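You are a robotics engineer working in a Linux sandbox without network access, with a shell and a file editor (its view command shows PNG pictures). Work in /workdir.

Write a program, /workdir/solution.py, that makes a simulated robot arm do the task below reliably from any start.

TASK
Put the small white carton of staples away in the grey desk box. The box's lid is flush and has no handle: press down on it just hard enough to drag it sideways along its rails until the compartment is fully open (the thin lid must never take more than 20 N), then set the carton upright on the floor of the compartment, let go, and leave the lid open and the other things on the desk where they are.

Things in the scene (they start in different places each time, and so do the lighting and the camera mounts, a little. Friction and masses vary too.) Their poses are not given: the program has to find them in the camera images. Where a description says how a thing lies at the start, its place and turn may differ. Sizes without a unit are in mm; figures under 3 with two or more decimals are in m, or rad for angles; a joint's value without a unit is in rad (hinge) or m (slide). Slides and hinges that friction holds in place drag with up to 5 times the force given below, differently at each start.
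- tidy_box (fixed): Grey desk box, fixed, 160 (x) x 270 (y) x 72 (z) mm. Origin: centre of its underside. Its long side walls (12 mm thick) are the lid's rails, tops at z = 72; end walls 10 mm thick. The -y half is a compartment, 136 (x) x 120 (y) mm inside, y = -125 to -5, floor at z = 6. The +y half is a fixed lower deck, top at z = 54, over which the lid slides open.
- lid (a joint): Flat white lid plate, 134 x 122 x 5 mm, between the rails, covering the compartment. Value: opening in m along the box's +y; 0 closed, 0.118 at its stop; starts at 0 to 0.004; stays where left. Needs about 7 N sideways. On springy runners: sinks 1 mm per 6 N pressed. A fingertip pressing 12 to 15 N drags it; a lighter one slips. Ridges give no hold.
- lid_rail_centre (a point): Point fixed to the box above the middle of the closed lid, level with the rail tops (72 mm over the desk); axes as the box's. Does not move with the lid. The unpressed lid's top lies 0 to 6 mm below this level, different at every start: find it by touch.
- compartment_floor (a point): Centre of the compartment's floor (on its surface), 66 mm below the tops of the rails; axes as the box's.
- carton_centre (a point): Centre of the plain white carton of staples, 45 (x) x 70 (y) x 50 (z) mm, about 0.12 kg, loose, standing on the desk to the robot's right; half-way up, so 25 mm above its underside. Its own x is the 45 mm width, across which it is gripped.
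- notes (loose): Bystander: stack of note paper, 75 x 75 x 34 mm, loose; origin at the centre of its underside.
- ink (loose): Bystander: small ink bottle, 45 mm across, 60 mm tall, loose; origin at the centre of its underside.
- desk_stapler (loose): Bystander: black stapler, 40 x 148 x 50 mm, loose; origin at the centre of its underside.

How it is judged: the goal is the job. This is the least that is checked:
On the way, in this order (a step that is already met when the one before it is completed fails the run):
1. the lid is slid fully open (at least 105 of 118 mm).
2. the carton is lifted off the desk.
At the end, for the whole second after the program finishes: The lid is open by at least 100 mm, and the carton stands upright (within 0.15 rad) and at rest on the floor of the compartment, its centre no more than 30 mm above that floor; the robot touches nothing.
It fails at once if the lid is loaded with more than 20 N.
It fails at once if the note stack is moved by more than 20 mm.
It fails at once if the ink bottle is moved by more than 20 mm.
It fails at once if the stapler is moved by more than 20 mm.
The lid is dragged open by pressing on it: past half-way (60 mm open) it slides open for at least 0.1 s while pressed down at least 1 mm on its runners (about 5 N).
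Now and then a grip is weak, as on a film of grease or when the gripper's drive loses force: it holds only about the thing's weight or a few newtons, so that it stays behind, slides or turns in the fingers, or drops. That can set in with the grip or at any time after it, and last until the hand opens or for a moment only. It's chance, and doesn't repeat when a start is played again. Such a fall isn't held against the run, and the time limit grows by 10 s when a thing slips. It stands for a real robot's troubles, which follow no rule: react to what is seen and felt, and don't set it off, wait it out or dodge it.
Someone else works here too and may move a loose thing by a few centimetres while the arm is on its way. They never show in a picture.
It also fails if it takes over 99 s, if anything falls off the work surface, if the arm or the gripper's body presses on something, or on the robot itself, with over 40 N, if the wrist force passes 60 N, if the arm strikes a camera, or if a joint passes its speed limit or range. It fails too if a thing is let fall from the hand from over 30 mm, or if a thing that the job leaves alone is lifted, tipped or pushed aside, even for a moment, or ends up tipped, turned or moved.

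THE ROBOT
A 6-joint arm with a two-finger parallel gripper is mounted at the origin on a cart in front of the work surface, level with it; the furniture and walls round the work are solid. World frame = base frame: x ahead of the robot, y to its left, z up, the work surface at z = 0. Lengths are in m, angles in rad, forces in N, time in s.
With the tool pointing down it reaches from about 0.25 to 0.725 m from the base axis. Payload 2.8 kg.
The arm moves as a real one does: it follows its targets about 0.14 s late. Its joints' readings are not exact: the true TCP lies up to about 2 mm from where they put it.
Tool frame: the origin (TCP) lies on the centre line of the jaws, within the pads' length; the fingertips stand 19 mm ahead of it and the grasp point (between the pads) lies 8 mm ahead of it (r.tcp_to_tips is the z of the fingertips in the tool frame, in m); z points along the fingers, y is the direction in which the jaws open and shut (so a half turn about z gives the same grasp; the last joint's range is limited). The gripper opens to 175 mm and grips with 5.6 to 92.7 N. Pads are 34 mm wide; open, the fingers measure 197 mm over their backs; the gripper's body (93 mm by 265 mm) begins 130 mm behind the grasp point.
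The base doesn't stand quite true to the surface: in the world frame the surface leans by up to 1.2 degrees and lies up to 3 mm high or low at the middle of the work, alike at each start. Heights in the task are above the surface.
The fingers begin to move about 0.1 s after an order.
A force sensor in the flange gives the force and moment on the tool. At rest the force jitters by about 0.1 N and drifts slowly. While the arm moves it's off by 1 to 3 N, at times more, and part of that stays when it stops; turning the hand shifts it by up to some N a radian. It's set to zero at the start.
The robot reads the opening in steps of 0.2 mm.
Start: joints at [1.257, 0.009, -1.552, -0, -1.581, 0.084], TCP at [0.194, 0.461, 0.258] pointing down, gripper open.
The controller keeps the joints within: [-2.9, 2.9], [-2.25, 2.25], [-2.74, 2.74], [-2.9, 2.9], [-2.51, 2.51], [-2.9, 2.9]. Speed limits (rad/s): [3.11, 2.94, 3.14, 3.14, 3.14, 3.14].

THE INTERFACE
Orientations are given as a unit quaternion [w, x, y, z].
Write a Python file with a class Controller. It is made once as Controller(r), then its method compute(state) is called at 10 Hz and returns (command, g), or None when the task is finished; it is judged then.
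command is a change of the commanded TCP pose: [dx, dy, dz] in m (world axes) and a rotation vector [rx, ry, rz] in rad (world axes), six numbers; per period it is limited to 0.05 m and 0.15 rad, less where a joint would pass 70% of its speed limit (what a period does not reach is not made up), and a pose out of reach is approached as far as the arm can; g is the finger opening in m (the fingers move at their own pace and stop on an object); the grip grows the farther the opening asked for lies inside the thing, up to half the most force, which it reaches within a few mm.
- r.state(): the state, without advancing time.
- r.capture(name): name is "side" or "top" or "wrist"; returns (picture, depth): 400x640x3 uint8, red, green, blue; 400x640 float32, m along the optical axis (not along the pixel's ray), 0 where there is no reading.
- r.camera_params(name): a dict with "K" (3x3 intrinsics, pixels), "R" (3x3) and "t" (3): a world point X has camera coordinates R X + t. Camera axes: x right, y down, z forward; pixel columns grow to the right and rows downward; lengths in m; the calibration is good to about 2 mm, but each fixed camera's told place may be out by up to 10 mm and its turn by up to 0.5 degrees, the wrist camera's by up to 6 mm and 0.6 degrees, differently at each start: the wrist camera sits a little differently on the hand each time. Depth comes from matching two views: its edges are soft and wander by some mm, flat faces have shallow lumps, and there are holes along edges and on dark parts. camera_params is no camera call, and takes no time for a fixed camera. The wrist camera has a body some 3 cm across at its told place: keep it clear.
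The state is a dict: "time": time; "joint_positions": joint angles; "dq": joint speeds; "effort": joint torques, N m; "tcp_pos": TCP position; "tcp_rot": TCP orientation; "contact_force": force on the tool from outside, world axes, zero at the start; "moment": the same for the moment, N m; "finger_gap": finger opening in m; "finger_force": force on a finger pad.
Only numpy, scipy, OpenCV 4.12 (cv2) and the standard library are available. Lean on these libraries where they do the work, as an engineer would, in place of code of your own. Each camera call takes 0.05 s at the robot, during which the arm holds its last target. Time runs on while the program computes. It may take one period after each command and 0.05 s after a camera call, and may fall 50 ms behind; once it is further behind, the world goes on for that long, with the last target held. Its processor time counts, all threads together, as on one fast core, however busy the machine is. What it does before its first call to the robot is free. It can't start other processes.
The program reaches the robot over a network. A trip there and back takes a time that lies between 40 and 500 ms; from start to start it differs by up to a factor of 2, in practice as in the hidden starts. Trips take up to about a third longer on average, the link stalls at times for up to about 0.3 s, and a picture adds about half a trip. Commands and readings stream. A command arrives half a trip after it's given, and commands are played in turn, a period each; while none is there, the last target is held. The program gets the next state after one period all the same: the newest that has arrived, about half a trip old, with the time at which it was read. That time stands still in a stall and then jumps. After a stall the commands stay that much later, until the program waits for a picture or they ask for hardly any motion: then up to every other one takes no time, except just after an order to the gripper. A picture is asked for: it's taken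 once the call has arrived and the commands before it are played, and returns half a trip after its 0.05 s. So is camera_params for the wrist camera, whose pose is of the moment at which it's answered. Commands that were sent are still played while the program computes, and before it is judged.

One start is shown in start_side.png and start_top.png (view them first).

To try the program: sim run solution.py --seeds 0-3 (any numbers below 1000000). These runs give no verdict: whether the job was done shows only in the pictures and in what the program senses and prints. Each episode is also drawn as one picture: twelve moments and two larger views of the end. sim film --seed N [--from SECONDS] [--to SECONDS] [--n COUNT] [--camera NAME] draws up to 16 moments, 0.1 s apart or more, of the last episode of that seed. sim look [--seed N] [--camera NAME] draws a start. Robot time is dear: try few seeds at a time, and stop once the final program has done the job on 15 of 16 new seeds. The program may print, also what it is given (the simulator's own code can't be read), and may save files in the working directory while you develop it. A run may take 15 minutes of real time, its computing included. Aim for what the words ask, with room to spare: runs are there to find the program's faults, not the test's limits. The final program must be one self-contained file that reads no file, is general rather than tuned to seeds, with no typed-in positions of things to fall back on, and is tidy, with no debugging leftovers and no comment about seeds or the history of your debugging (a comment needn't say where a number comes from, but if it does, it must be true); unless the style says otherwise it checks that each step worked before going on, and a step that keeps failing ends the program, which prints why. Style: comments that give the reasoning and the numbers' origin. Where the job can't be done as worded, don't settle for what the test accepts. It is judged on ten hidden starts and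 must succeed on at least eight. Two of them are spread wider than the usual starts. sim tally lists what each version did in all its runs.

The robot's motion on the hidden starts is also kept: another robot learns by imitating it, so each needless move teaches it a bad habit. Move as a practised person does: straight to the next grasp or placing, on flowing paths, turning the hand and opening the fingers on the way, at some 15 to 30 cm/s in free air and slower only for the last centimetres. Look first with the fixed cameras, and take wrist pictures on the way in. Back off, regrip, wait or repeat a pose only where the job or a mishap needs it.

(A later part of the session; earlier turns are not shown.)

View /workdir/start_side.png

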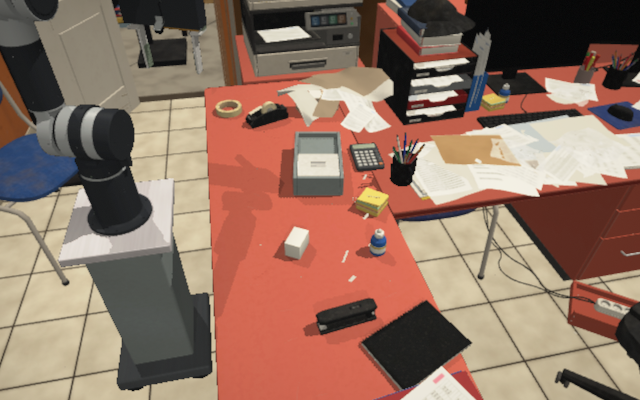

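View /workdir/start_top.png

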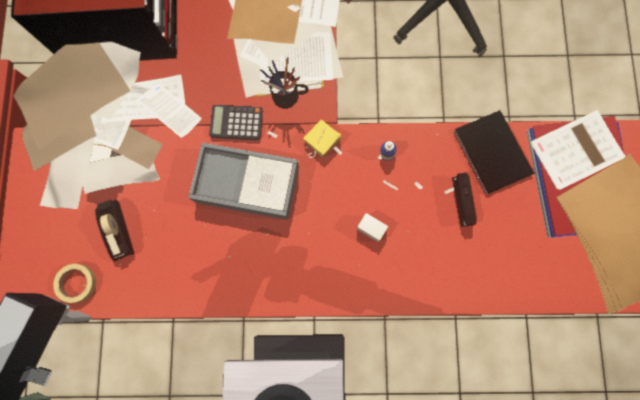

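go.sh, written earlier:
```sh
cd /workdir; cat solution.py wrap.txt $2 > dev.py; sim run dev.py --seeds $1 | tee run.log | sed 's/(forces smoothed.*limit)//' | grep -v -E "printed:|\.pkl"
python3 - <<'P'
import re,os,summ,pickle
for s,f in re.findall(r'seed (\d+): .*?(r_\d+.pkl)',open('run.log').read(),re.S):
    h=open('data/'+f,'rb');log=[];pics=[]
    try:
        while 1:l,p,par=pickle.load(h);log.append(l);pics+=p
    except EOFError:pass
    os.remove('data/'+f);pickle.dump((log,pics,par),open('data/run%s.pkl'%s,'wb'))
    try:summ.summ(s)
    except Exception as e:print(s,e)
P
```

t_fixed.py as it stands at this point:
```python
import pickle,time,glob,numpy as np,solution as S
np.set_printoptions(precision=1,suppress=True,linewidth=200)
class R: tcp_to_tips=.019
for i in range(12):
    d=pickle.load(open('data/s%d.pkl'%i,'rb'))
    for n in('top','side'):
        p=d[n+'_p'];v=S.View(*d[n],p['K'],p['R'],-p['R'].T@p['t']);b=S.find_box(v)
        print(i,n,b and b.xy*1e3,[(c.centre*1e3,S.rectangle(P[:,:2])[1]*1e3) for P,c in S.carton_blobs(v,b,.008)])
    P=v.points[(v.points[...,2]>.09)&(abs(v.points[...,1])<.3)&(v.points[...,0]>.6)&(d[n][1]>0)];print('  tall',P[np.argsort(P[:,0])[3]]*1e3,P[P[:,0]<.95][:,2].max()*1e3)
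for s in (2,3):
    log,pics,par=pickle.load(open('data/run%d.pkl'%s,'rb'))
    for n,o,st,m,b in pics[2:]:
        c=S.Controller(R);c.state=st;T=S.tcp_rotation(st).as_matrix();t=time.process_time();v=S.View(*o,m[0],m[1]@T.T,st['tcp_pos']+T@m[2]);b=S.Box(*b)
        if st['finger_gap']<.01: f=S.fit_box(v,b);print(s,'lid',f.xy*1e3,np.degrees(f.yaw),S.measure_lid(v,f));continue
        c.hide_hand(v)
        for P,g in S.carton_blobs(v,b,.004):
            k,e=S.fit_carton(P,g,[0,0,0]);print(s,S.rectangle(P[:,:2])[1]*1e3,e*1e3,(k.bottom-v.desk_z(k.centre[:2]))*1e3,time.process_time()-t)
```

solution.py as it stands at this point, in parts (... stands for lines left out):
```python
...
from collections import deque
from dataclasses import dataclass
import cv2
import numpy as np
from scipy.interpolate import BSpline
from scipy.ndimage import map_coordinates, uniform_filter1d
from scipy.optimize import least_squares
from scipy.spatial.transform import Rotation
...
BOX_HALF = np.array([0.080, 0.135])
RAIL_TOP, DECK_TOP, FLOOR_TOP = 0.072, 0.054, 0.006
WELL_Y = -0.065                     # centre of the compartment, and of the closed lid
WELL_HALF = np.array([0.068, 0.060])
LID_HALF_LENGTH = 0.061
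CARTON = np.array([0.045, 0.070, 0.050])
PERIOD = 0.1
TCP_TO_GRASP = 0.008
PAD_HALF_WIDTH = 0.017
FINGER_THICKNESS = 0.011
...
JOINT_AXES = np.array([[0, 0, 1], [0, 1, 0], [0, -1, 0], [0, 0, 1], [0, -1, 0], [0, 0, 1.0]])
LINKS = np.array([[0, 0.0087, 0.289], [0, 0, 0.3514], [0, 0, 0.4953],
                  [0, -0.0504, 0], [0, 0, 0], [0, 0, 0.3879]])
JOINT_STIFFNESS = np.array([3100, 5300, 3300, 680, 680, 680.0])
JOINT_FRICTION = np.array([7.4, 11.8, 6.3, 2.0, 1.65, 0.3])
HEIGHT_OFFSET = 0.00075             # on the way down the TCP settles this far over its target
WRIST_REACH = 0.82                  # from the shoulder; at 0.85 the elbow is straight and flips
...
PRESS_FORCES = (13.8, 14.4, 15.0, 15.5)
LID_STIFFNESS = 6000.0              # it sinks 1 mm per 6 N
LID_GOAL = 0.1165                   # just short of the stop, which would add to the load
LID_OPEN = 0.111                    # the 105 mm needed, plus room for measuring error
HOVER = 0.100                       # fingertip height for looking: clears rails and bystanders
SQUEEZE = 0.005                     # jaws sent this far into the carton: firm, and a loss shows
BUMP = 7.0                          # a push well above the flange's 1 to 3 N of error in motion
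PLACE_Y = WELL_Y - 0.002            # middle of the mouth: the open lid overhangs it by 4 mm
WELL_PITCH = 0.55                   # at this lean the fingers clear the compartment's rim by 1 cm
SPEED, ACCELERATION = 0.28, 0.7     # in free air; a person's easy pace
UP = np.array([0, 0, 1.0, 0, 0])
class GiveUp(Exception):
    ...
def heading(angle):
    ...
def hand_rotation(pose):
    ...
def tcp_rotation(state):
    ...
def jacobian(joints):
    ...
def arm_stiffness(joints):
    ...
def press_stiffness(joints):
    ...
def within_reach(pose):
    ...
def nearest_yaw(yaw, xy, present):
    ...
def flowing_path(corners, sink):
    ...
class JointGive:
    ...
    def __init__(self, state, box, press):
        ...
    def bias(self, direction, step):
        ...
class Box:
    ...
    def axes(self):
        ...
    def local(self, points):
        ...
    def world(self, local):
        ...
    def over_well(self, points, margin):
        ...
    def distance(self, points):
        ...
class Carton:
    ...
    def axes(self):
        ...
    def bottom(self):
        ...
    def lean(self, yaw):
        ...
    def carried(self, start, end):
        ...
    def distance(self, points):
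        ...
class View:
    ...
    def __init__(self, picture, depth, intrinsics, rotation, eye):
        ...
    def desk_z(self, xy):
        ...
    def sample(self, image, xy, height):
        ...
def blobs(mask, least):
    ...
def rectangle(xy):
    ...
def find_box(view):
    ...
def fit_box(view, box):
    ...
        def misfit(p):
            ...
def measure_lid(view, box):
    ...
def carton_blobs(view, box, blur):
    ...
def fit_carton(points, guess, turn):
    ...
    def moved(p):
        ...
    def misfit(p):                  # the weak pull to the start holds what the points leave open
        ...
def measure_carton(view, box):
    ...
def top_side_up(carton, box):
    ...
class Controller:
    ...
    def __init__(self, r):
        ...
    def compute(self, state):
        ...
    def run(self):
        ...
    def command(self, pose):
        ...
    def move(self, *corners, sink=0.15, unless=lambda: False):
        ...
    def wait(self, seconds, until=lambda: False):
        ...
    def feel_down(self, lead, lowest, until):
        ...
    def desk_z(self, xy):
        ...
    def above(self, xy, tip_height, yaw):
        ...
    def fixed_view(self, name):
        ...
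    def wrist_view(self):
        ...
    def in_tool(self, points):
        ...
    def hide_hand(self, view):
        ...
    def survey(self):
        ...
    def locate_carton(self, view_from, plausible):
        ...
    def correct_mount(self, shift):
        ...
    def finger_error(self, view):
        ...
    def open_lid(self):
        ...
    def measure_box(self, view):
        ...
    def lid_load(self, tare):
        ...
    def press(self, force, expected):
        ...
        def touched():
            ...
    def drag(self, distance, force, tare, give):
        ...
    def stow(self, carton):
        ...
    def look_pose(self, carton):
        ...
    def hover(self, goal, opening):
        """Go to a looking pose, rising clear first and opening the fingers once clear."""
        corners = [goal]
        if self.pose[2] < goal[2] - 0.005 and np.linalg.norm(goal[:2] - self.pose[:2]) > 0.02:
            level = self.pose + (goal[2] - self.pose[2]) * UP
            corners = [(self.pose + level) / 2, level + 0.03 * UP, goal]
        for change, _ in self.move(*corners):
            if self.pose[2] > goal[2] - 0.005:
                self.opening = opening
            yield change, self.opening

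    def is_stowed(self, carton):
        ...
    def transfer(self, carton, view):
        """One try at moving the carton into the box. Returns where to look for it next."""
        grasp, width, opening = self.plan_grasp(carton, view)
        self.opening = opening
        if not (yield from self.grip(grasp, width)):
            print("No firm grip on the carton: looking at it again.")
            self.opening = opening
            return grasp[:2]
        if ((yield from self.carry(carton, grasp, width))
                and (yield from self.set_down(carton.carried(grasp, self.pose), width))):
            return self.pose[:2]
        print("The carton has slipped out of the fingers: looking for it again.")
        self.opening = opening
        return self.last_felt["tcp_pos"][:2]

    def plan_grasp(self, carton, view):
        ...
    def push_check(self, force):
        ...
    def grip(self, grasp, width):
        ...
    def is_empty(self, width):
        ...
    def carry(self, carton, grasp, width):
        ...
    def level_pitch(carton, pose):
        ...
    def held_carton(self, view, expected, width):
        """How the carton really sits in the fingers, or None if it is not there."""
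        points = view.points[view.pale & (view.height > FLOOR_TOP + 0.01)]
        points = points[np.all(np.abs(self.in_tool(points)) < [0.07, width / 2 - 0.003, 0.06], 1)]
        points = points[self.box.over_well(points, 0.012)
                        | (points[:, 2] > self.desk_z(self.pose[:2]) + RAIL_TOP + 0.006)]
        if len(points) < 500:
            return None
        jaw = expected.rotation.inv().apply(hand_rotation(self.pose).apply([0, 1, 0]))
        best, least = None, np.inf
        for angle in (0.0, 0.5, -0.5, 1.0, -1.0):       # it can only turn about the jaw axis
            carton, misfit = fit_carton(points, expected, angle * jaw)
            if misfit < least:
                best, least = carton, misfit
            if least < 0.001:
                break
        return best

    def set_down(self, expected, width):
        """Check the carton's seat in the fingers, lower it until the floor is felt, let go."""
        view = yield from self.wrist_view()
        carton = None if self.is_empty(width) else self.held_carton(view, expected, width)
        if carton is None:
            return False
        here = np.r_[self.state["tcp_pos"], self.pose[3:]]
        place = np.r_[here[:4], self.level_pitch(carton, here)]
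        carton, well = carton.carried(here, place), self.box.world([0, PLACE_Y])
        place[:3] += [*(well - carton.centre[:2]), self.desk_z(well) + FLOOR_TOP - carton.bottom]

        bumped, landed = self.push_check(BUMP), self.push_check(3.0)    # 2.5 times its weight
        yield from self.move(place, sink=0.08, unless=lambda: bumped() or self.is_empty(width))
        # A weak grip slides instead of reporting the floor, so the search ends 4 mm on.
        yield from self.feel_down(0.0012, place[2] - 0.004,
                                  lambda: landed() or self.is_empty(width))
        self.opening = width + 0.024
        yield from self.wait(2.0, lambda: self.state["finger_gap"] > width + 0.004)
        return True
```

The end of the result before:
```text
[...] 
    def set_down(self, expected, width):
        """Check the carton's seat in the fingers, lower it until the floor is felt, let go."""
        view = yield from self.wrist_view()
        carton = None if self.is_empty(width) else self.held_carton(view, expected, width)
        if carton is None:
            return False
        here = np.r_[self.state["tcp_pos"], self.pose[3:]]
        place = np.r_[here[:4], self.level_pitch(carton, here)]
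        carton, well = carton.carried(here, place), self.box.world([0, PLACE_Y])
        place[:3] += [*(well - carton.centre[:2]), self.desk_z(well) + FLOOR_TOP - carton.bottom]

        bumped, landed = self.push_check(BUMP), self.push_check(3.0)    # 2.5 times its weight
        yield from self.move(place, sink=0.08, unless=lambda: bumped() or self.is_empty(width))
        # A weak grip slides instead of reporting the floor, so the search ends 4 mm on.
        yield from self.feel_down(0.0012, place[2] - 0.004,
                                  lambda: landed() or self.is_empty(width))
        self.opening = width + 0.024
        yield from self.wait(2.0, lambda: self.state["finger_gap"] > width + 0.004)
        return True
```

```bash
cd /workdir; python3 - <<'E'
s=open('solution.py').read()
def rep(a,b):
    global s
    assert s.count(a)==1,a
    s=s.replace(a,b)
rep('"""How the carton really sits in the fingers, or None if it is not there."""','"""How the carton really sits in the fingers; as gripped, if too little of it shows."""')
rep("view.points[view.pale & (view.height > FLOOR_TOP + 0.01)]","view.points[view.valid & (view.height > FLOOR_TOP + 0.01)]")
rep("        if len(points) < 500:\n            return None","        if len(points) < 500:\n            return expected")
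rep('''        carton = None if self.is_empty(width) else self.held_carton(view, expected, width)
        if carton is None:
            return False
''','''        if self.is_empty(width):
            return False
        self.hide_hand(view)
        carton = self.held_carton(view, expected, width)
''')
rep('''again.")
        self.opening = opening
        return self.last_felt''','''again.")
        self.opening = min(opening, 0.09)       # still fits between the compartment's walls
        return self.last_felt''')
open('solution.py','w').write(s)
E
cat > flip.txt <<'E'

_ny=nearest_yaw
def nearest_yaw(y,xy,p): return _ny(y,xy,-1.5)
E
bash go.sh 0-0 flip.txt; bash go.sh 14-17; sed -n '1,/^# -* seeing/p' solution.py
```

```text
seed 0: ran (26.7 s, 0.05 s of it while the program computed)
  peaks : {'wrist_N': 19.14, 'joint_speed': 0.33}
    mount [0.8 3.8 0. ]
    mount [0.  0.  0.7]
    Dragged at 13.8 N: the lid is 116 mm open.
    t 16.8 carton in box frame [ 108. -346.] bottom -0.3 tilt 0.007
    held (array([0.1, 0.2, 7.4]), 0.002)
    t 25.3 carton in box frame [  0.9 -65.7] bottom 6.4 tilt 0.010
    Done: the lid is open and the carton stands in the compartment.
seed 0 drawn, picture: /workdir/pics/film_35_0.png
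1 run
S0 box [575.    8.2] -19 press 1.9s Nmax 14.6 Fzmax 14.4 Nmin 13.6 Nmed 13.7 T 12.7 lat 4.0 |F| 19.3 travel 114.4 end 24.6
seed 14: ran (27.65 s, 0.07 s of it while the program computed)
  peaks : {'wrist_N': 18.71, 'joint_speed': 0.28}
    mount [-1.3  2.2 -0. ]
    mount [ 0.   0.  -0.5]
    Dragged at 13.8 N: the lid is 116 mm open.
    t 15.6 carton in box frame [-193.7 -255.1] bottom -1.0 tilt 0.008
    held (array([ 0.8, -0.4,  8.1]), -0.01)
    t 26.2 carton in box frame [ -0.1 -67.3] bottom 6.0 tilt 0.011
    Done: the lid is open and the carton stands in the compartment.
seed 15: ran (26.86 s, 0.08 s of it while the program computed)
  peaks : {'wrist_N': 18.96, 'joint_speed': 0.24}
    mount [ 6.1 -0.6  0. ]
    mount [ 0.   0.  -3.3]
    Dragged at 13.8 N: the lid is 116 mm open.
    t 16.6 carton in box frame [ 119.6 -374. ] bottom -1.2 tilt 0.015
    held (array([ 2.1, -0.3,  8.7]), -0.018)
    t 25.4 carton in box frame [ -0.  -68.1] bottom 5.6 tilt 0.019
    Done: the lid is open and the carton stands in the compartment.
seed 16: ran (24.9 s, 0.06 s of it while the program computed)
  peaks : {'wrist_N': 16.86, 'joint_speed': 0.24}; upsets: ['carton was moved 20 mm at 3.9 s']
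    mount [2.2 3.7 0. ]
    mount [ 0.   0.  -1.4]
    Dragged at 13.8 N: the lid is 116 mm open.
    t 15.5 carton in box frame [-118.3 -275.3] bottom -0.5 tilt 0.016
    held (array([ 1.1, -2.6,  8.5]), -0.012)
    t 23.5 carton in box frame [  3.3 -67.8] bottom 6.3 tilt 0.010
    Done: the lid is open and the carton stands in the compartment.
seed 17: ran (24.83 s, 0.08 s of it while the program computed)
  peaks : {'wrist_N': 18.76, 'joint_speed': 0.26}
    mount [ 1.1 -3.6  0. ]
    mount [ 0.   0.  -3.7]
    Dragged at 13.8 N: the lid is 117 mm open.
    t 15.2 carton in box frame [ -72.6 -286.3] bottom -0.9 tilt 0.013
    held (array([ 1.3, -0.3,  8.6]), -0.014)
    t 23.4 carton in box frame [  1.4 -67.8] bottom 5.8 tilt 0.015
    Done: the lid is open and the carton stands in the compartment.
seed 14 drawn, picture: /workdir/pics/film_39_14.png
seed 15 drawn, picture: /workdir/pics/film_39_15.png
seed 16 drawn, picture: /workdir/pics/film_39_16.png
seed 17 drawn, picture: /workdir/pics/film_39_17.png
4 run
S14 box [547.1 124.8] 15 press 2.1s Nmax 14.2 Fzmax 14.5 Nmin 13.5 Nmed 13.7 T 12.3 lat 3.2 |F| 19.0 travel 114.8 end 25.7
S15 box [495.1  61.9] -18 press 3.0s Nmax 14.5 Fzmax 14.5 Nmin 13.8 Nmed 14.0 T 12.6 lat 3.6 |F| 19.2 travel 115.1 end 25.0
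S16 box [636.8 -11.7] -6 press 1.9s Nmax 14.5 Fzmax 14.6 Nmin 13.4 Nmed 13.9 T 8.3 lat 3.6 |F| 16.8 travel 116.9 end 23.1
S17 box [523.7  78.1] -5 press 2.4s Nmax 14.2 Fzmax 14.4 Nmin 13.7 Nmed 13.8 T 12.4 lat 3.6 |F| 19.3 travel 114.4 end 23.1
"""Slide the desk box's lid open with the fingertips and put the carton of staples inside.

The fixed cameras find the box and the carton, a wrist picture on the way in refines each,
and heights are found by touch. Readings answer a command about half a second late, so
every contact is approached with the target only a little ahead of the last reading:
that bounds the force however late the next reading is.

Units are m, rad, N and s. A hand pose is [x, y, z, yaw, pitch]: the TCP, the heading of
the tool's x axis, and the lean about the jaw axis (0 = pointing straight down).
"""
from collections import deque
from dataclasses import dataclass

import cv2
import numpy as np
from scipy.interpolate import BSpline
from scipy.ndimage import map_coordinates, uniform_filter1d
from scipy.optimize import least_squares
from scipy.spatial.transform import Rotation

# Sizes from the task description.
BOX_HALF = np.array([0.080, 0.135])
RAIL_TOP, DECK_TOP, FLOOR_TOP = 0.072, 0.054, 0.006
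WELL_Y = -0.065                     # centre of the compartment, and of the closed lid
WELL_HALF = np.array([0.068, 0.060])
LID_HALF_LENGTH = 0.061
CARTON = np.array([0.045, 0.070, 0.050])
PERIOD = 0.1
TCP_TO_GRASP = 0.008
PAD_HALF_WIDTH = 0.017
FINGER_THICKNESS = 0.011

# The arm, fitted to its own logged joint angles, torques and TCP poses: joint axes, the
# link after each joint, servo stiffness (N m/rad) and dry friction (N m).
JOINT_AXES = np.array([[0, 0, 1], [0, 1, 0], [0, -1, 0], [0, 0, 1], [0, -1, 0], [0, 0, 1.0]])
LINKS = np.array([[0, 0.0087, 0.289], [0, 0, 0.3514], [0, 0, 0.4953],
                  [0, -0.0504, 0], [0, 0, 0], [0, 0, 0.3879]])
JOINT_STIFFNESS = np.array([3100, 5300, 3300, 680, 680, 680.0])
JOINT_FRICTION = np.array([7.4, 11.8, 6.3, 2.0, 1.65, 0.3])
HEIGHT_OFFSET = 0.00075             # on the way down the TCP settles this far over its target
WRIST_REACH = 0.82                  # from the shoulder; at 0.85 the elbow is straight and flips

# Logged drags needed a 12.5 N pull at a fingertip friction of 1.0, so a lighter press slips,
# while above 15.6 N press and pull together pass the lid's 20 N. Harder only after a slip.
PRESS_FORCES = (13.8, 14.4, 15.0, 15.5)
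LID_STIFFNESS = 6000.0              # it sinks 1 mm per 6 N
LID_GOAL = 0.1165                   # just short of the stop, which would add to the load
LID_OPEN = 0.111                    # the 105 mm needed, plus room for measuring error
HOVER = 0.100                       # fingertip height for looking: clears rails and bystanders
SQUEEZE = 0.005                     # jaws sent this far into the carton: firm, and a loss shows
BUMP = 7.0                          # a push well above the flange's 1 to 3 N of error in motion
PLACE_Y = WELL_Y - 0.002            # middle of the mouth: the open lid overhangs it by 4 mm
WELL_PITCH = 0.55                   # at this lean the fingers clear the compartment's rim by 1 cm
SPEED, ACCELERATION = 0.28, 0.7     # in free air; a person's easy pace
UP = np.array([0, 0, 1.0, 0, 0])


class GiveUp(Exception):
    """A step keeps failing; the message says which."""


def heading(angle):
    return np.array([np.cos(angle), np.sin(angle)])


def hand_rotation(pose):
    return Rotation.from_euler("yxz", [pose[4], np.pi, pose[3]])


def tcp_rotation(state):
    return Rotation.from_quat(state["tcp_rot"], scalar_first=True)


def jacobian(joints):
    """Map from joint speeds to the TCP's linear and angular speed, in world axes."""
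    frame, point, axes, origins = np.eye(3), np.zeros(3), [], []
    turns = Rotation.from_rotvec(JOINT_AXES * joints[:, None]).as_matrix()
    for turn, axis, link in zip(turns, JOINT_AXES, LINKS):
        axes.append(frame @ axis)
        origins.append(point)
        frame = frame @ turn
        point = point + frame @ link
    return np.hstack([np.cross(axes, point - np.array(origins)), axes]).T


def arm_stiffness(joints):
    """The force vector, per metre, with which the arm resists the TCP being pushed upwards."""
    linear = jacobian(joints)[:3]
    return np.linalg.inv(linear / JOINT_STIFFNESS @ linear.T)[2]


def press_stiffness(joints):
    """Newtons of press per metre commanded: the lid's runners and the joints in series."""
    return 1 / (1 / LID_STIFFNESS + 1 / arm_stiffness(joints)[2])


def within_reach(pose):
    wrist = pose[:3] - hand_rotation(pose).apply(LINKS[5])
    return np.linalg.norm(wrist - LINKS[0]) < WRIST_REACH


def nearest_yaw(yaw, xy, present):
    """Of the half turns of `yaw`, the nearest to `present` that the last joint can reach."""
    base_joint = np.arctan2(xy[1], xy[0]) - np.arcsin(LINKS[:, 1].sum() / np.hypot(*xy))
    options = yaw + np.pi * np.arange(-3, 4)
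    options = options[np.abs(base_joint - options) < 2.85]      # its range is 2.9
    return options[np.argmin(np.abs(options - present))]


def flowing_path(corners, sink):
    """Poses, one per period, from rest to rest along a polyline with rounded corners,
    going down no faster than `sink`."""
    degree = min(2, len(corners) - 1)
    knots = np.pad(np.linspace(0, 1, len(corners) - degree + 1), degree, mode="edge")
    poses = BSpline(knots, np.array(corners), degree)(np.linspace(0, 1, 120))
    # A radian counts as 0.25 m, which keeps turns below the 0.15 rad allowed per period.
    steps = np.diff(poses * [1, 1, 1, 0.25, 0.5], axis=0)
    lengths = np.linalg.norm(steps, axis=1) + 1e-9
    bend = np.linalg.norm(np.diff(steps / lengths[:, None], axis=0), axis=1) / lengths[1:]
    # Squared speed limit at each sample, then the highest profile that can brake for all.
    speed = sink / np.maximum(-steps[1:, 2] / lengths[1:], sink / SPEED)
    limit = np.pad(np.minimum(speed ** 2, 1.5 * ACCELERATION / (bend + 1e-9)), 1)
    along = np.r_[0, np.cumsum(lengths)]
    speeds = np.sqrt(np.min(limit + 2 * ACCELERATION * np.abs(along[:, None] - along), axis=1))
    times = np.r_[0, np.cumsum(2 * lengths / (speeds[1:] + speeds[:-1]))]
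    ticks = np.arange(-1, np.ceil(times[-1] / PERIOD) + 2) * PERIOD
    progress = uniform_filter1d(np.interp(ticks, times, along), 3, mode="nearest")[1:]
    return np.column_stack([np.interp(progress, along, column) for column in poses.T])


class JointGive:
    """Feed-forward for the way the joints give during a drag.

    In contact each joint is a spring against dry friction. One that has to reverse stands
    still for some 4 mrad while the others go on, which drives the fingertips into the lid
    (7 N extra, measured). So each target is led by the joint's friction and its part of the pull.
    """

    def __init__(self, state, box, press):
        self.joints = state["joint_positions"].copy()
        descent = np.linalg.solve(jacobian(self.joints), [0, 0, -1, 0, 0, 0])
        # Which way each joint leans on its friction, from -1 to 1. The three pitch joints
        # have just lowered the hand; the base joint bears no weight, so its torque tells.
        self.start = np.sign(descent) * [0, 1, 1, 0, 1, 0]
        self.start[0] = np.clip(state["effort"][0] / JOINT_FRICTION[0], -1, 1)
        self.lean = self.start.copy()
        self.periods = 0
        # The pull is a little under the 12.5 N needed. The press also wedges the fingertips
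        # across the rails by some 4 N; easing 60 % of that did best in a model of arm and lid.
        across, along = box.axes
        resistance = arm_stiffness(self.joints)
        wedging = press * (resistance[:2] @ across) / resistance[2]
        self.pull = 11.0 * along + 0.6 * wedging * across

    def bias(self, direction, step):
        """The TCP offset (shift, rotation vector) to go with the next step of the drag."""
        matrix = jacobian(self.joints)
        rates = np.linalg.solve(matrix, np.r_[direction, 0, 0, 0]) * [1, 1, 1, 0, 1, 0]
        self.joints += step * rates     # planned angles: the readings would switch leads late
        # A lead changes sides within 0.4 mrad of joint travel, and does so before moving off.
        turn = np.clip(max(step, 0.002) * rates / 0.0002, -1, 1)
        self.lean = np.clip(self.lean + turn, -1, 1)
        pull = min(self.periods / 2, 1) * self.pull     # taken up in 0.2 s
        self.periods += 1
        torque = JOINT_FRICTION * (self.lean - self.start) + pull @ matrix[:2]
        return matrix @ (torque / JOINT_STIFFNESS)


# ---------------------------------------------------------------------------- seeing
```

```bash
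cd /workdir; python3 - <<'E'
s=open('solution.py').read()
def rep(a,b):
    global s
    assert s.count(a)==1,a
    s=s.replace(a,b)
rep("some 4 N; easing 60 % of that did best in a model of arm and lid.","some 4 N; in a model of arm and lid, easing about half of that\n        # kept the load lower than easing none or all of it.")
rep("# Logged drags needed a 12.5 N pull at a fingertip friction of 1.0, so a lighter press slips,","# The lid takes a pull of up to 12.5 N at a friction of 1.0 (measured): a lighter press slips,")
rep("every contact is approached with","lid and floor are felt for with")
rep("servo stiffness (N m/rad) and dry friction (N m).","servo stiffness (N m/rad) and dry friction (N m). The last joint's\n# stiffness is assumed equal to its neighbours'; it has no bearing on the TCP's position.")
rep("# A radian counts as 0.25 m, which keeps turns below the 0.15 rad allowed per period.","# A radian counts as 0.25 m or more, which keeps turns below the 0.15 rad allowed per period.")
open('solution.py','w').write(s)
import pickle,itertools,numpy as np
np.set_printoptions(precision=1,suppress=True,linewidth=250)
for k in (0,14,15,16,17):
    log,pics,par=pickle.load(open('data/run%d.pkl'%k,'rb'))
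    print(k,[(t.split('/',1)[-1][-14:],len(list(g))) for t,g in itertools.groupby(l[0] for l in log) if 'wrist' not in t])
    for tag,st,p,b,o in log:
        if k==14 and 'set_down' in tag:print(tag,'%.2f'%st['time'],p[:3]*1e3,st['tcp_pos']*1e3,st['contact_force'],'%.1f %.1f'%(st['finger_gap']*1e3,st['finger_force']))
E
```

```text
0 [('move', 30), ('move', 8), ('feel_down', 18), ('press', 1), ('drag', 49), ('hover', 35), ('grip/move', 11), ('grip/wait', 6), ('carry/move', 28), ('set_down/move', 9), ('down/feel_down', 4), ('set_down/wait', 5), ('hover', 9), ('', 1)]
14 [('move', 28), ('move', 8), ('feel_down', 20), ('press', 1), ('drag', 49), ('hover', 22), ('grip/move', 11), ('grip/wait', 8), ('carry/move', 25), ('set_down/move', 8), ('down/feel_down', 28), ('set_down/wait', 5), ('hover', 9), ('', 1)]
transfer/set_down/wrist_view/wait 19.95 [564.4  60.1  74.1] [565.   58.3  96. ] [ 0.6  0.2 -0.5] 44.8 17.2
transfer/set_down/move 20.08 [564.4  60.1  72.9] [564.7  59.4  86.1] [ 0.7  0.6 -1. ] 44.8 17.2
transfer/set_down/move 20.73 [564.5  60.   69.1] [564.7  60.1  75. ] [ 0.3  0.2 -0.7] 44.8 17.2
transfer/set_down/move 20.85 [564.6  59.9  62.6] [564.7  60.1  75. ] [ 0.2  0.3 -0.4] 44.8 17.2
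transfer/set_down/move 20.90 [564.7  59.7  54.6] [564.6  60.2  74.9] [ 0.3  0.2 -0.4] 44.8 17.2
transfer/set_down/move 21.04 [564.8  59.6  46.7] [564.7  60.3  74.4] [ 0.5 -0.2 -0.3] 44.8 17.2
transfer/set_down/move 21.14 [564.9  59.5  40.3] [564.8  60.4  72.5] [-0.   0.2  0.1] 44.8 17.2
transfer/set_down/move 21.23 [565.   59.4  36.6] [564.9  60.4  68.7] [-0.2  0.4 -0. ] 44.8 17.2
transfer/set_down/move 21.35 [565.   59.4  35.6] [564.8  60.4  60.8] [ 0.6  0.  -0.6] 44.8 17.2
transfer/set_down/feel_down 21.45 [565.   59.4  35.6] [564.6  60.4  53.2] [ 0.7  0.2 -1. ] 44.8 17.2
transfer/set_down/feel_down 21.54 [565.   59.4  35.6] [564.6  60.4  46.5] [-0.  -0.1 -1.4] 44.8 17.2
transfer/set_down/feel_down 21.65 [565.   59.4  35.6] [564.5  60.4  40.4] [ 0.5  0.4 -1.7] 44.8 17.2
transfer/set_down/feel_down 21.72 [565.   59.4  35.6] [564.6  60.4  38.1] [ 0.9  0.2 -1.1] 44.8 17.2
transfer/set_down/feel_down 21.85 [565.   59.4  35.3] [564.9  60.5  36.4] [ 0.6 -0.1 -0.7] 44.8 17.2
transfer/set_down/feel_down 21.95 [565.   59.4  35. ] [565.1  60.5  36.4] [ 0.6  0.  -0.5] 44.8 17.2
transfer/set_down/feel_down 22.04 [565.   59.4  34.7] [565.2  60.5  36.4] [ 0.4  0.2 -0.3] 44.8 17.2
transfer/set_down/feel_down 22.13 [565.   59.4  34.4] [565.2  60.4  36.4] [ 0.4 -0.2 -0.6] 44.8 17.2
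transfer/set_down/feel_down 22.24 [565.   59.4  34.3] [565.2  60.1  36.3] [ 0.4  0.1 -0.8] 44.8 17.2
transfer/set_down/feel_down 22.33 [565.   59.4  34.2] [565.2  59.9  36.1] [ 0.8 -0.3 -0.4] 44.8 17.2
transfer/set_down/feel_down 22.45 [565.   59.4  33.9] [565.1  59.7  35.6] [ 0.2 -0.1 -0.7] 44.8 17.2
transfer/set_down/feel_down 22.54 [565.   59.4  33.6] [565.1  59.7  35.3] [-0.2  0.5  1.5] 44.8 17.2
transfer/set_down/feel_down 22.63 [565.   59.4  33.3] [565.1  59.7  35.3] [-0.5  0.1  1.9] 44.8 17.2
transfer/set_down/feel_down 22.75 [565.   59.4  33.2] [565.2  59.7  35.2] [-0.3  0.3  1.9] 44.8 17.2
transfer/set_down/feel_down 22.85 [565.   59.4  32.9] [565.2  59.7  34.9] [-0.2  0.2  1.8] 44.8 17.2
transfer/set_down/feel_down 22.95 [565.   59.4  32.6] [565.2  59.7  34.5] [-0.1  0.2  1.8] 44.8 17.2
transfer/set_down/feel_down 23.03 [565.   59.4  32.3] [565.2  59.7  34.3] [0.2 0.  2.1] 44.8 17.2
transfer/set_down/feel_down 23.10 [565.   59.4  32.1] [565.2  59.7  34.1] [0.2 0.2 2.2] 44.8 17.2
transfer/set_down/feel_down 23.24 [565.   59.4  31.9] [565.2  59.7  33.8] [0.5 0.  1.6] 44.8 17.2
transfer/set_down/feel_down 23.35 [565.   59.4  31.6] [565.2  59.7  33.6] [0.4 0.1 2.2] 44.8 17.2
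transfer/set_down/feel_down 23.43 [565.   59.4  31.4] [565.2  59.7  33.3] [0.2 0.1 1.9] 44.8 17.2
transfer/set_down/feel_down 23.55 [565.   59.4  31.1] [565.2  59.7  33. ] [1.  0.3 2. ] 44.8 17.2
transfer/set_down/feel_down 23.62 [565.   59.4  30.9] [565.2  59.7  32.8] [ 0.8 -0.   1.9] 44.8 17.2
transfer/set_down/feel_down 23.75 [565.   59.4  30.6] [565.2  59.7  32.5] [1.  0.3 1.9] 44.8 17.2
transfer/set_down/feel_down 23.84 [565.   59.4  30.3] [565.2  59.7  32.3] [0.9 0.3 2. ] 44.8 17.2
transfer/set_down/feel_down 23.94 [565.   59.4  30.1] [565.2  59.7  32. ] [ 1.1 -0.1  1.8] 44.8 17.2
transfer/set_down/feel_down 24.05 [565.   59.4  29.8] [565.2  59.7  31.8] [1.4 0.3 1.9] 44.8 17.2
transfer/set_down/feel_down 24.11 [565.   59.4  29.7] [565.2  59.7  31.6] [1.3 0.6 1.8] 44.8 17.2
transfer/set_down/wait 24.22 [565.   59.4  29.7] [565.2  59.7  31.4] [1.  0.5 1.6] 44.8 17.2
transfer/set_down/wait 24.33 [565.   59.4  29.7] [565.2  59.7  31.1] [1.1 0.5 1.7] 44.8 17.2
transfer/set_down/wait 24.44 [565.   59.4  29.7] [565.1  59.7  30.8] [1.  0.2 1.6] 44.8 17.2
transfer/set_down/wait 24.55 [565.   59.4  29.7] [565.1  59.7  30.5] [1.  0.3 1.8] 44.8 17.2
transfer/set_down/wait 24.65 [565.   59.4  29.7] [565.1  59.7  30.3] [ 1.2 -0.   0.5] 45.2 0.0
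15 [('move', 27), ('move', 7), ('feel_down', 29), ('press', 1), ('drag', 49), ('hover', 25), ('grip/move', 11), ('grip/wait', 6), ('carry/move', 27), ('set_down/move', 8), ('down/feel_down', 12), ('set_down/wait', 5), ('hover', 9), ('', 1)]
16 [('move', 33), ('move', 8), ('feel_down', 18), ('press', 1), ('drag', 49), ('hover', 22), ('grip/move', 11), ('grip/wait', 6), ('carry/move', 24), ('set_down/move', 8), ('down/feel_down', 9), ('set_down/wait', 4), ('hover', 9), ('', 1)]
17 [('move', 28), ('move', 8), ('feel_down', 23), ('press', 1), ('drag', 49), ('hover', 22), ('grip/move', 10), ('grip/wait', 6), ('carry/move', 24), ('set_down/move', 8), ('down/feel_down', 12), ('set_down/wait', 4), ('hover', 9), ('', 1)]
```

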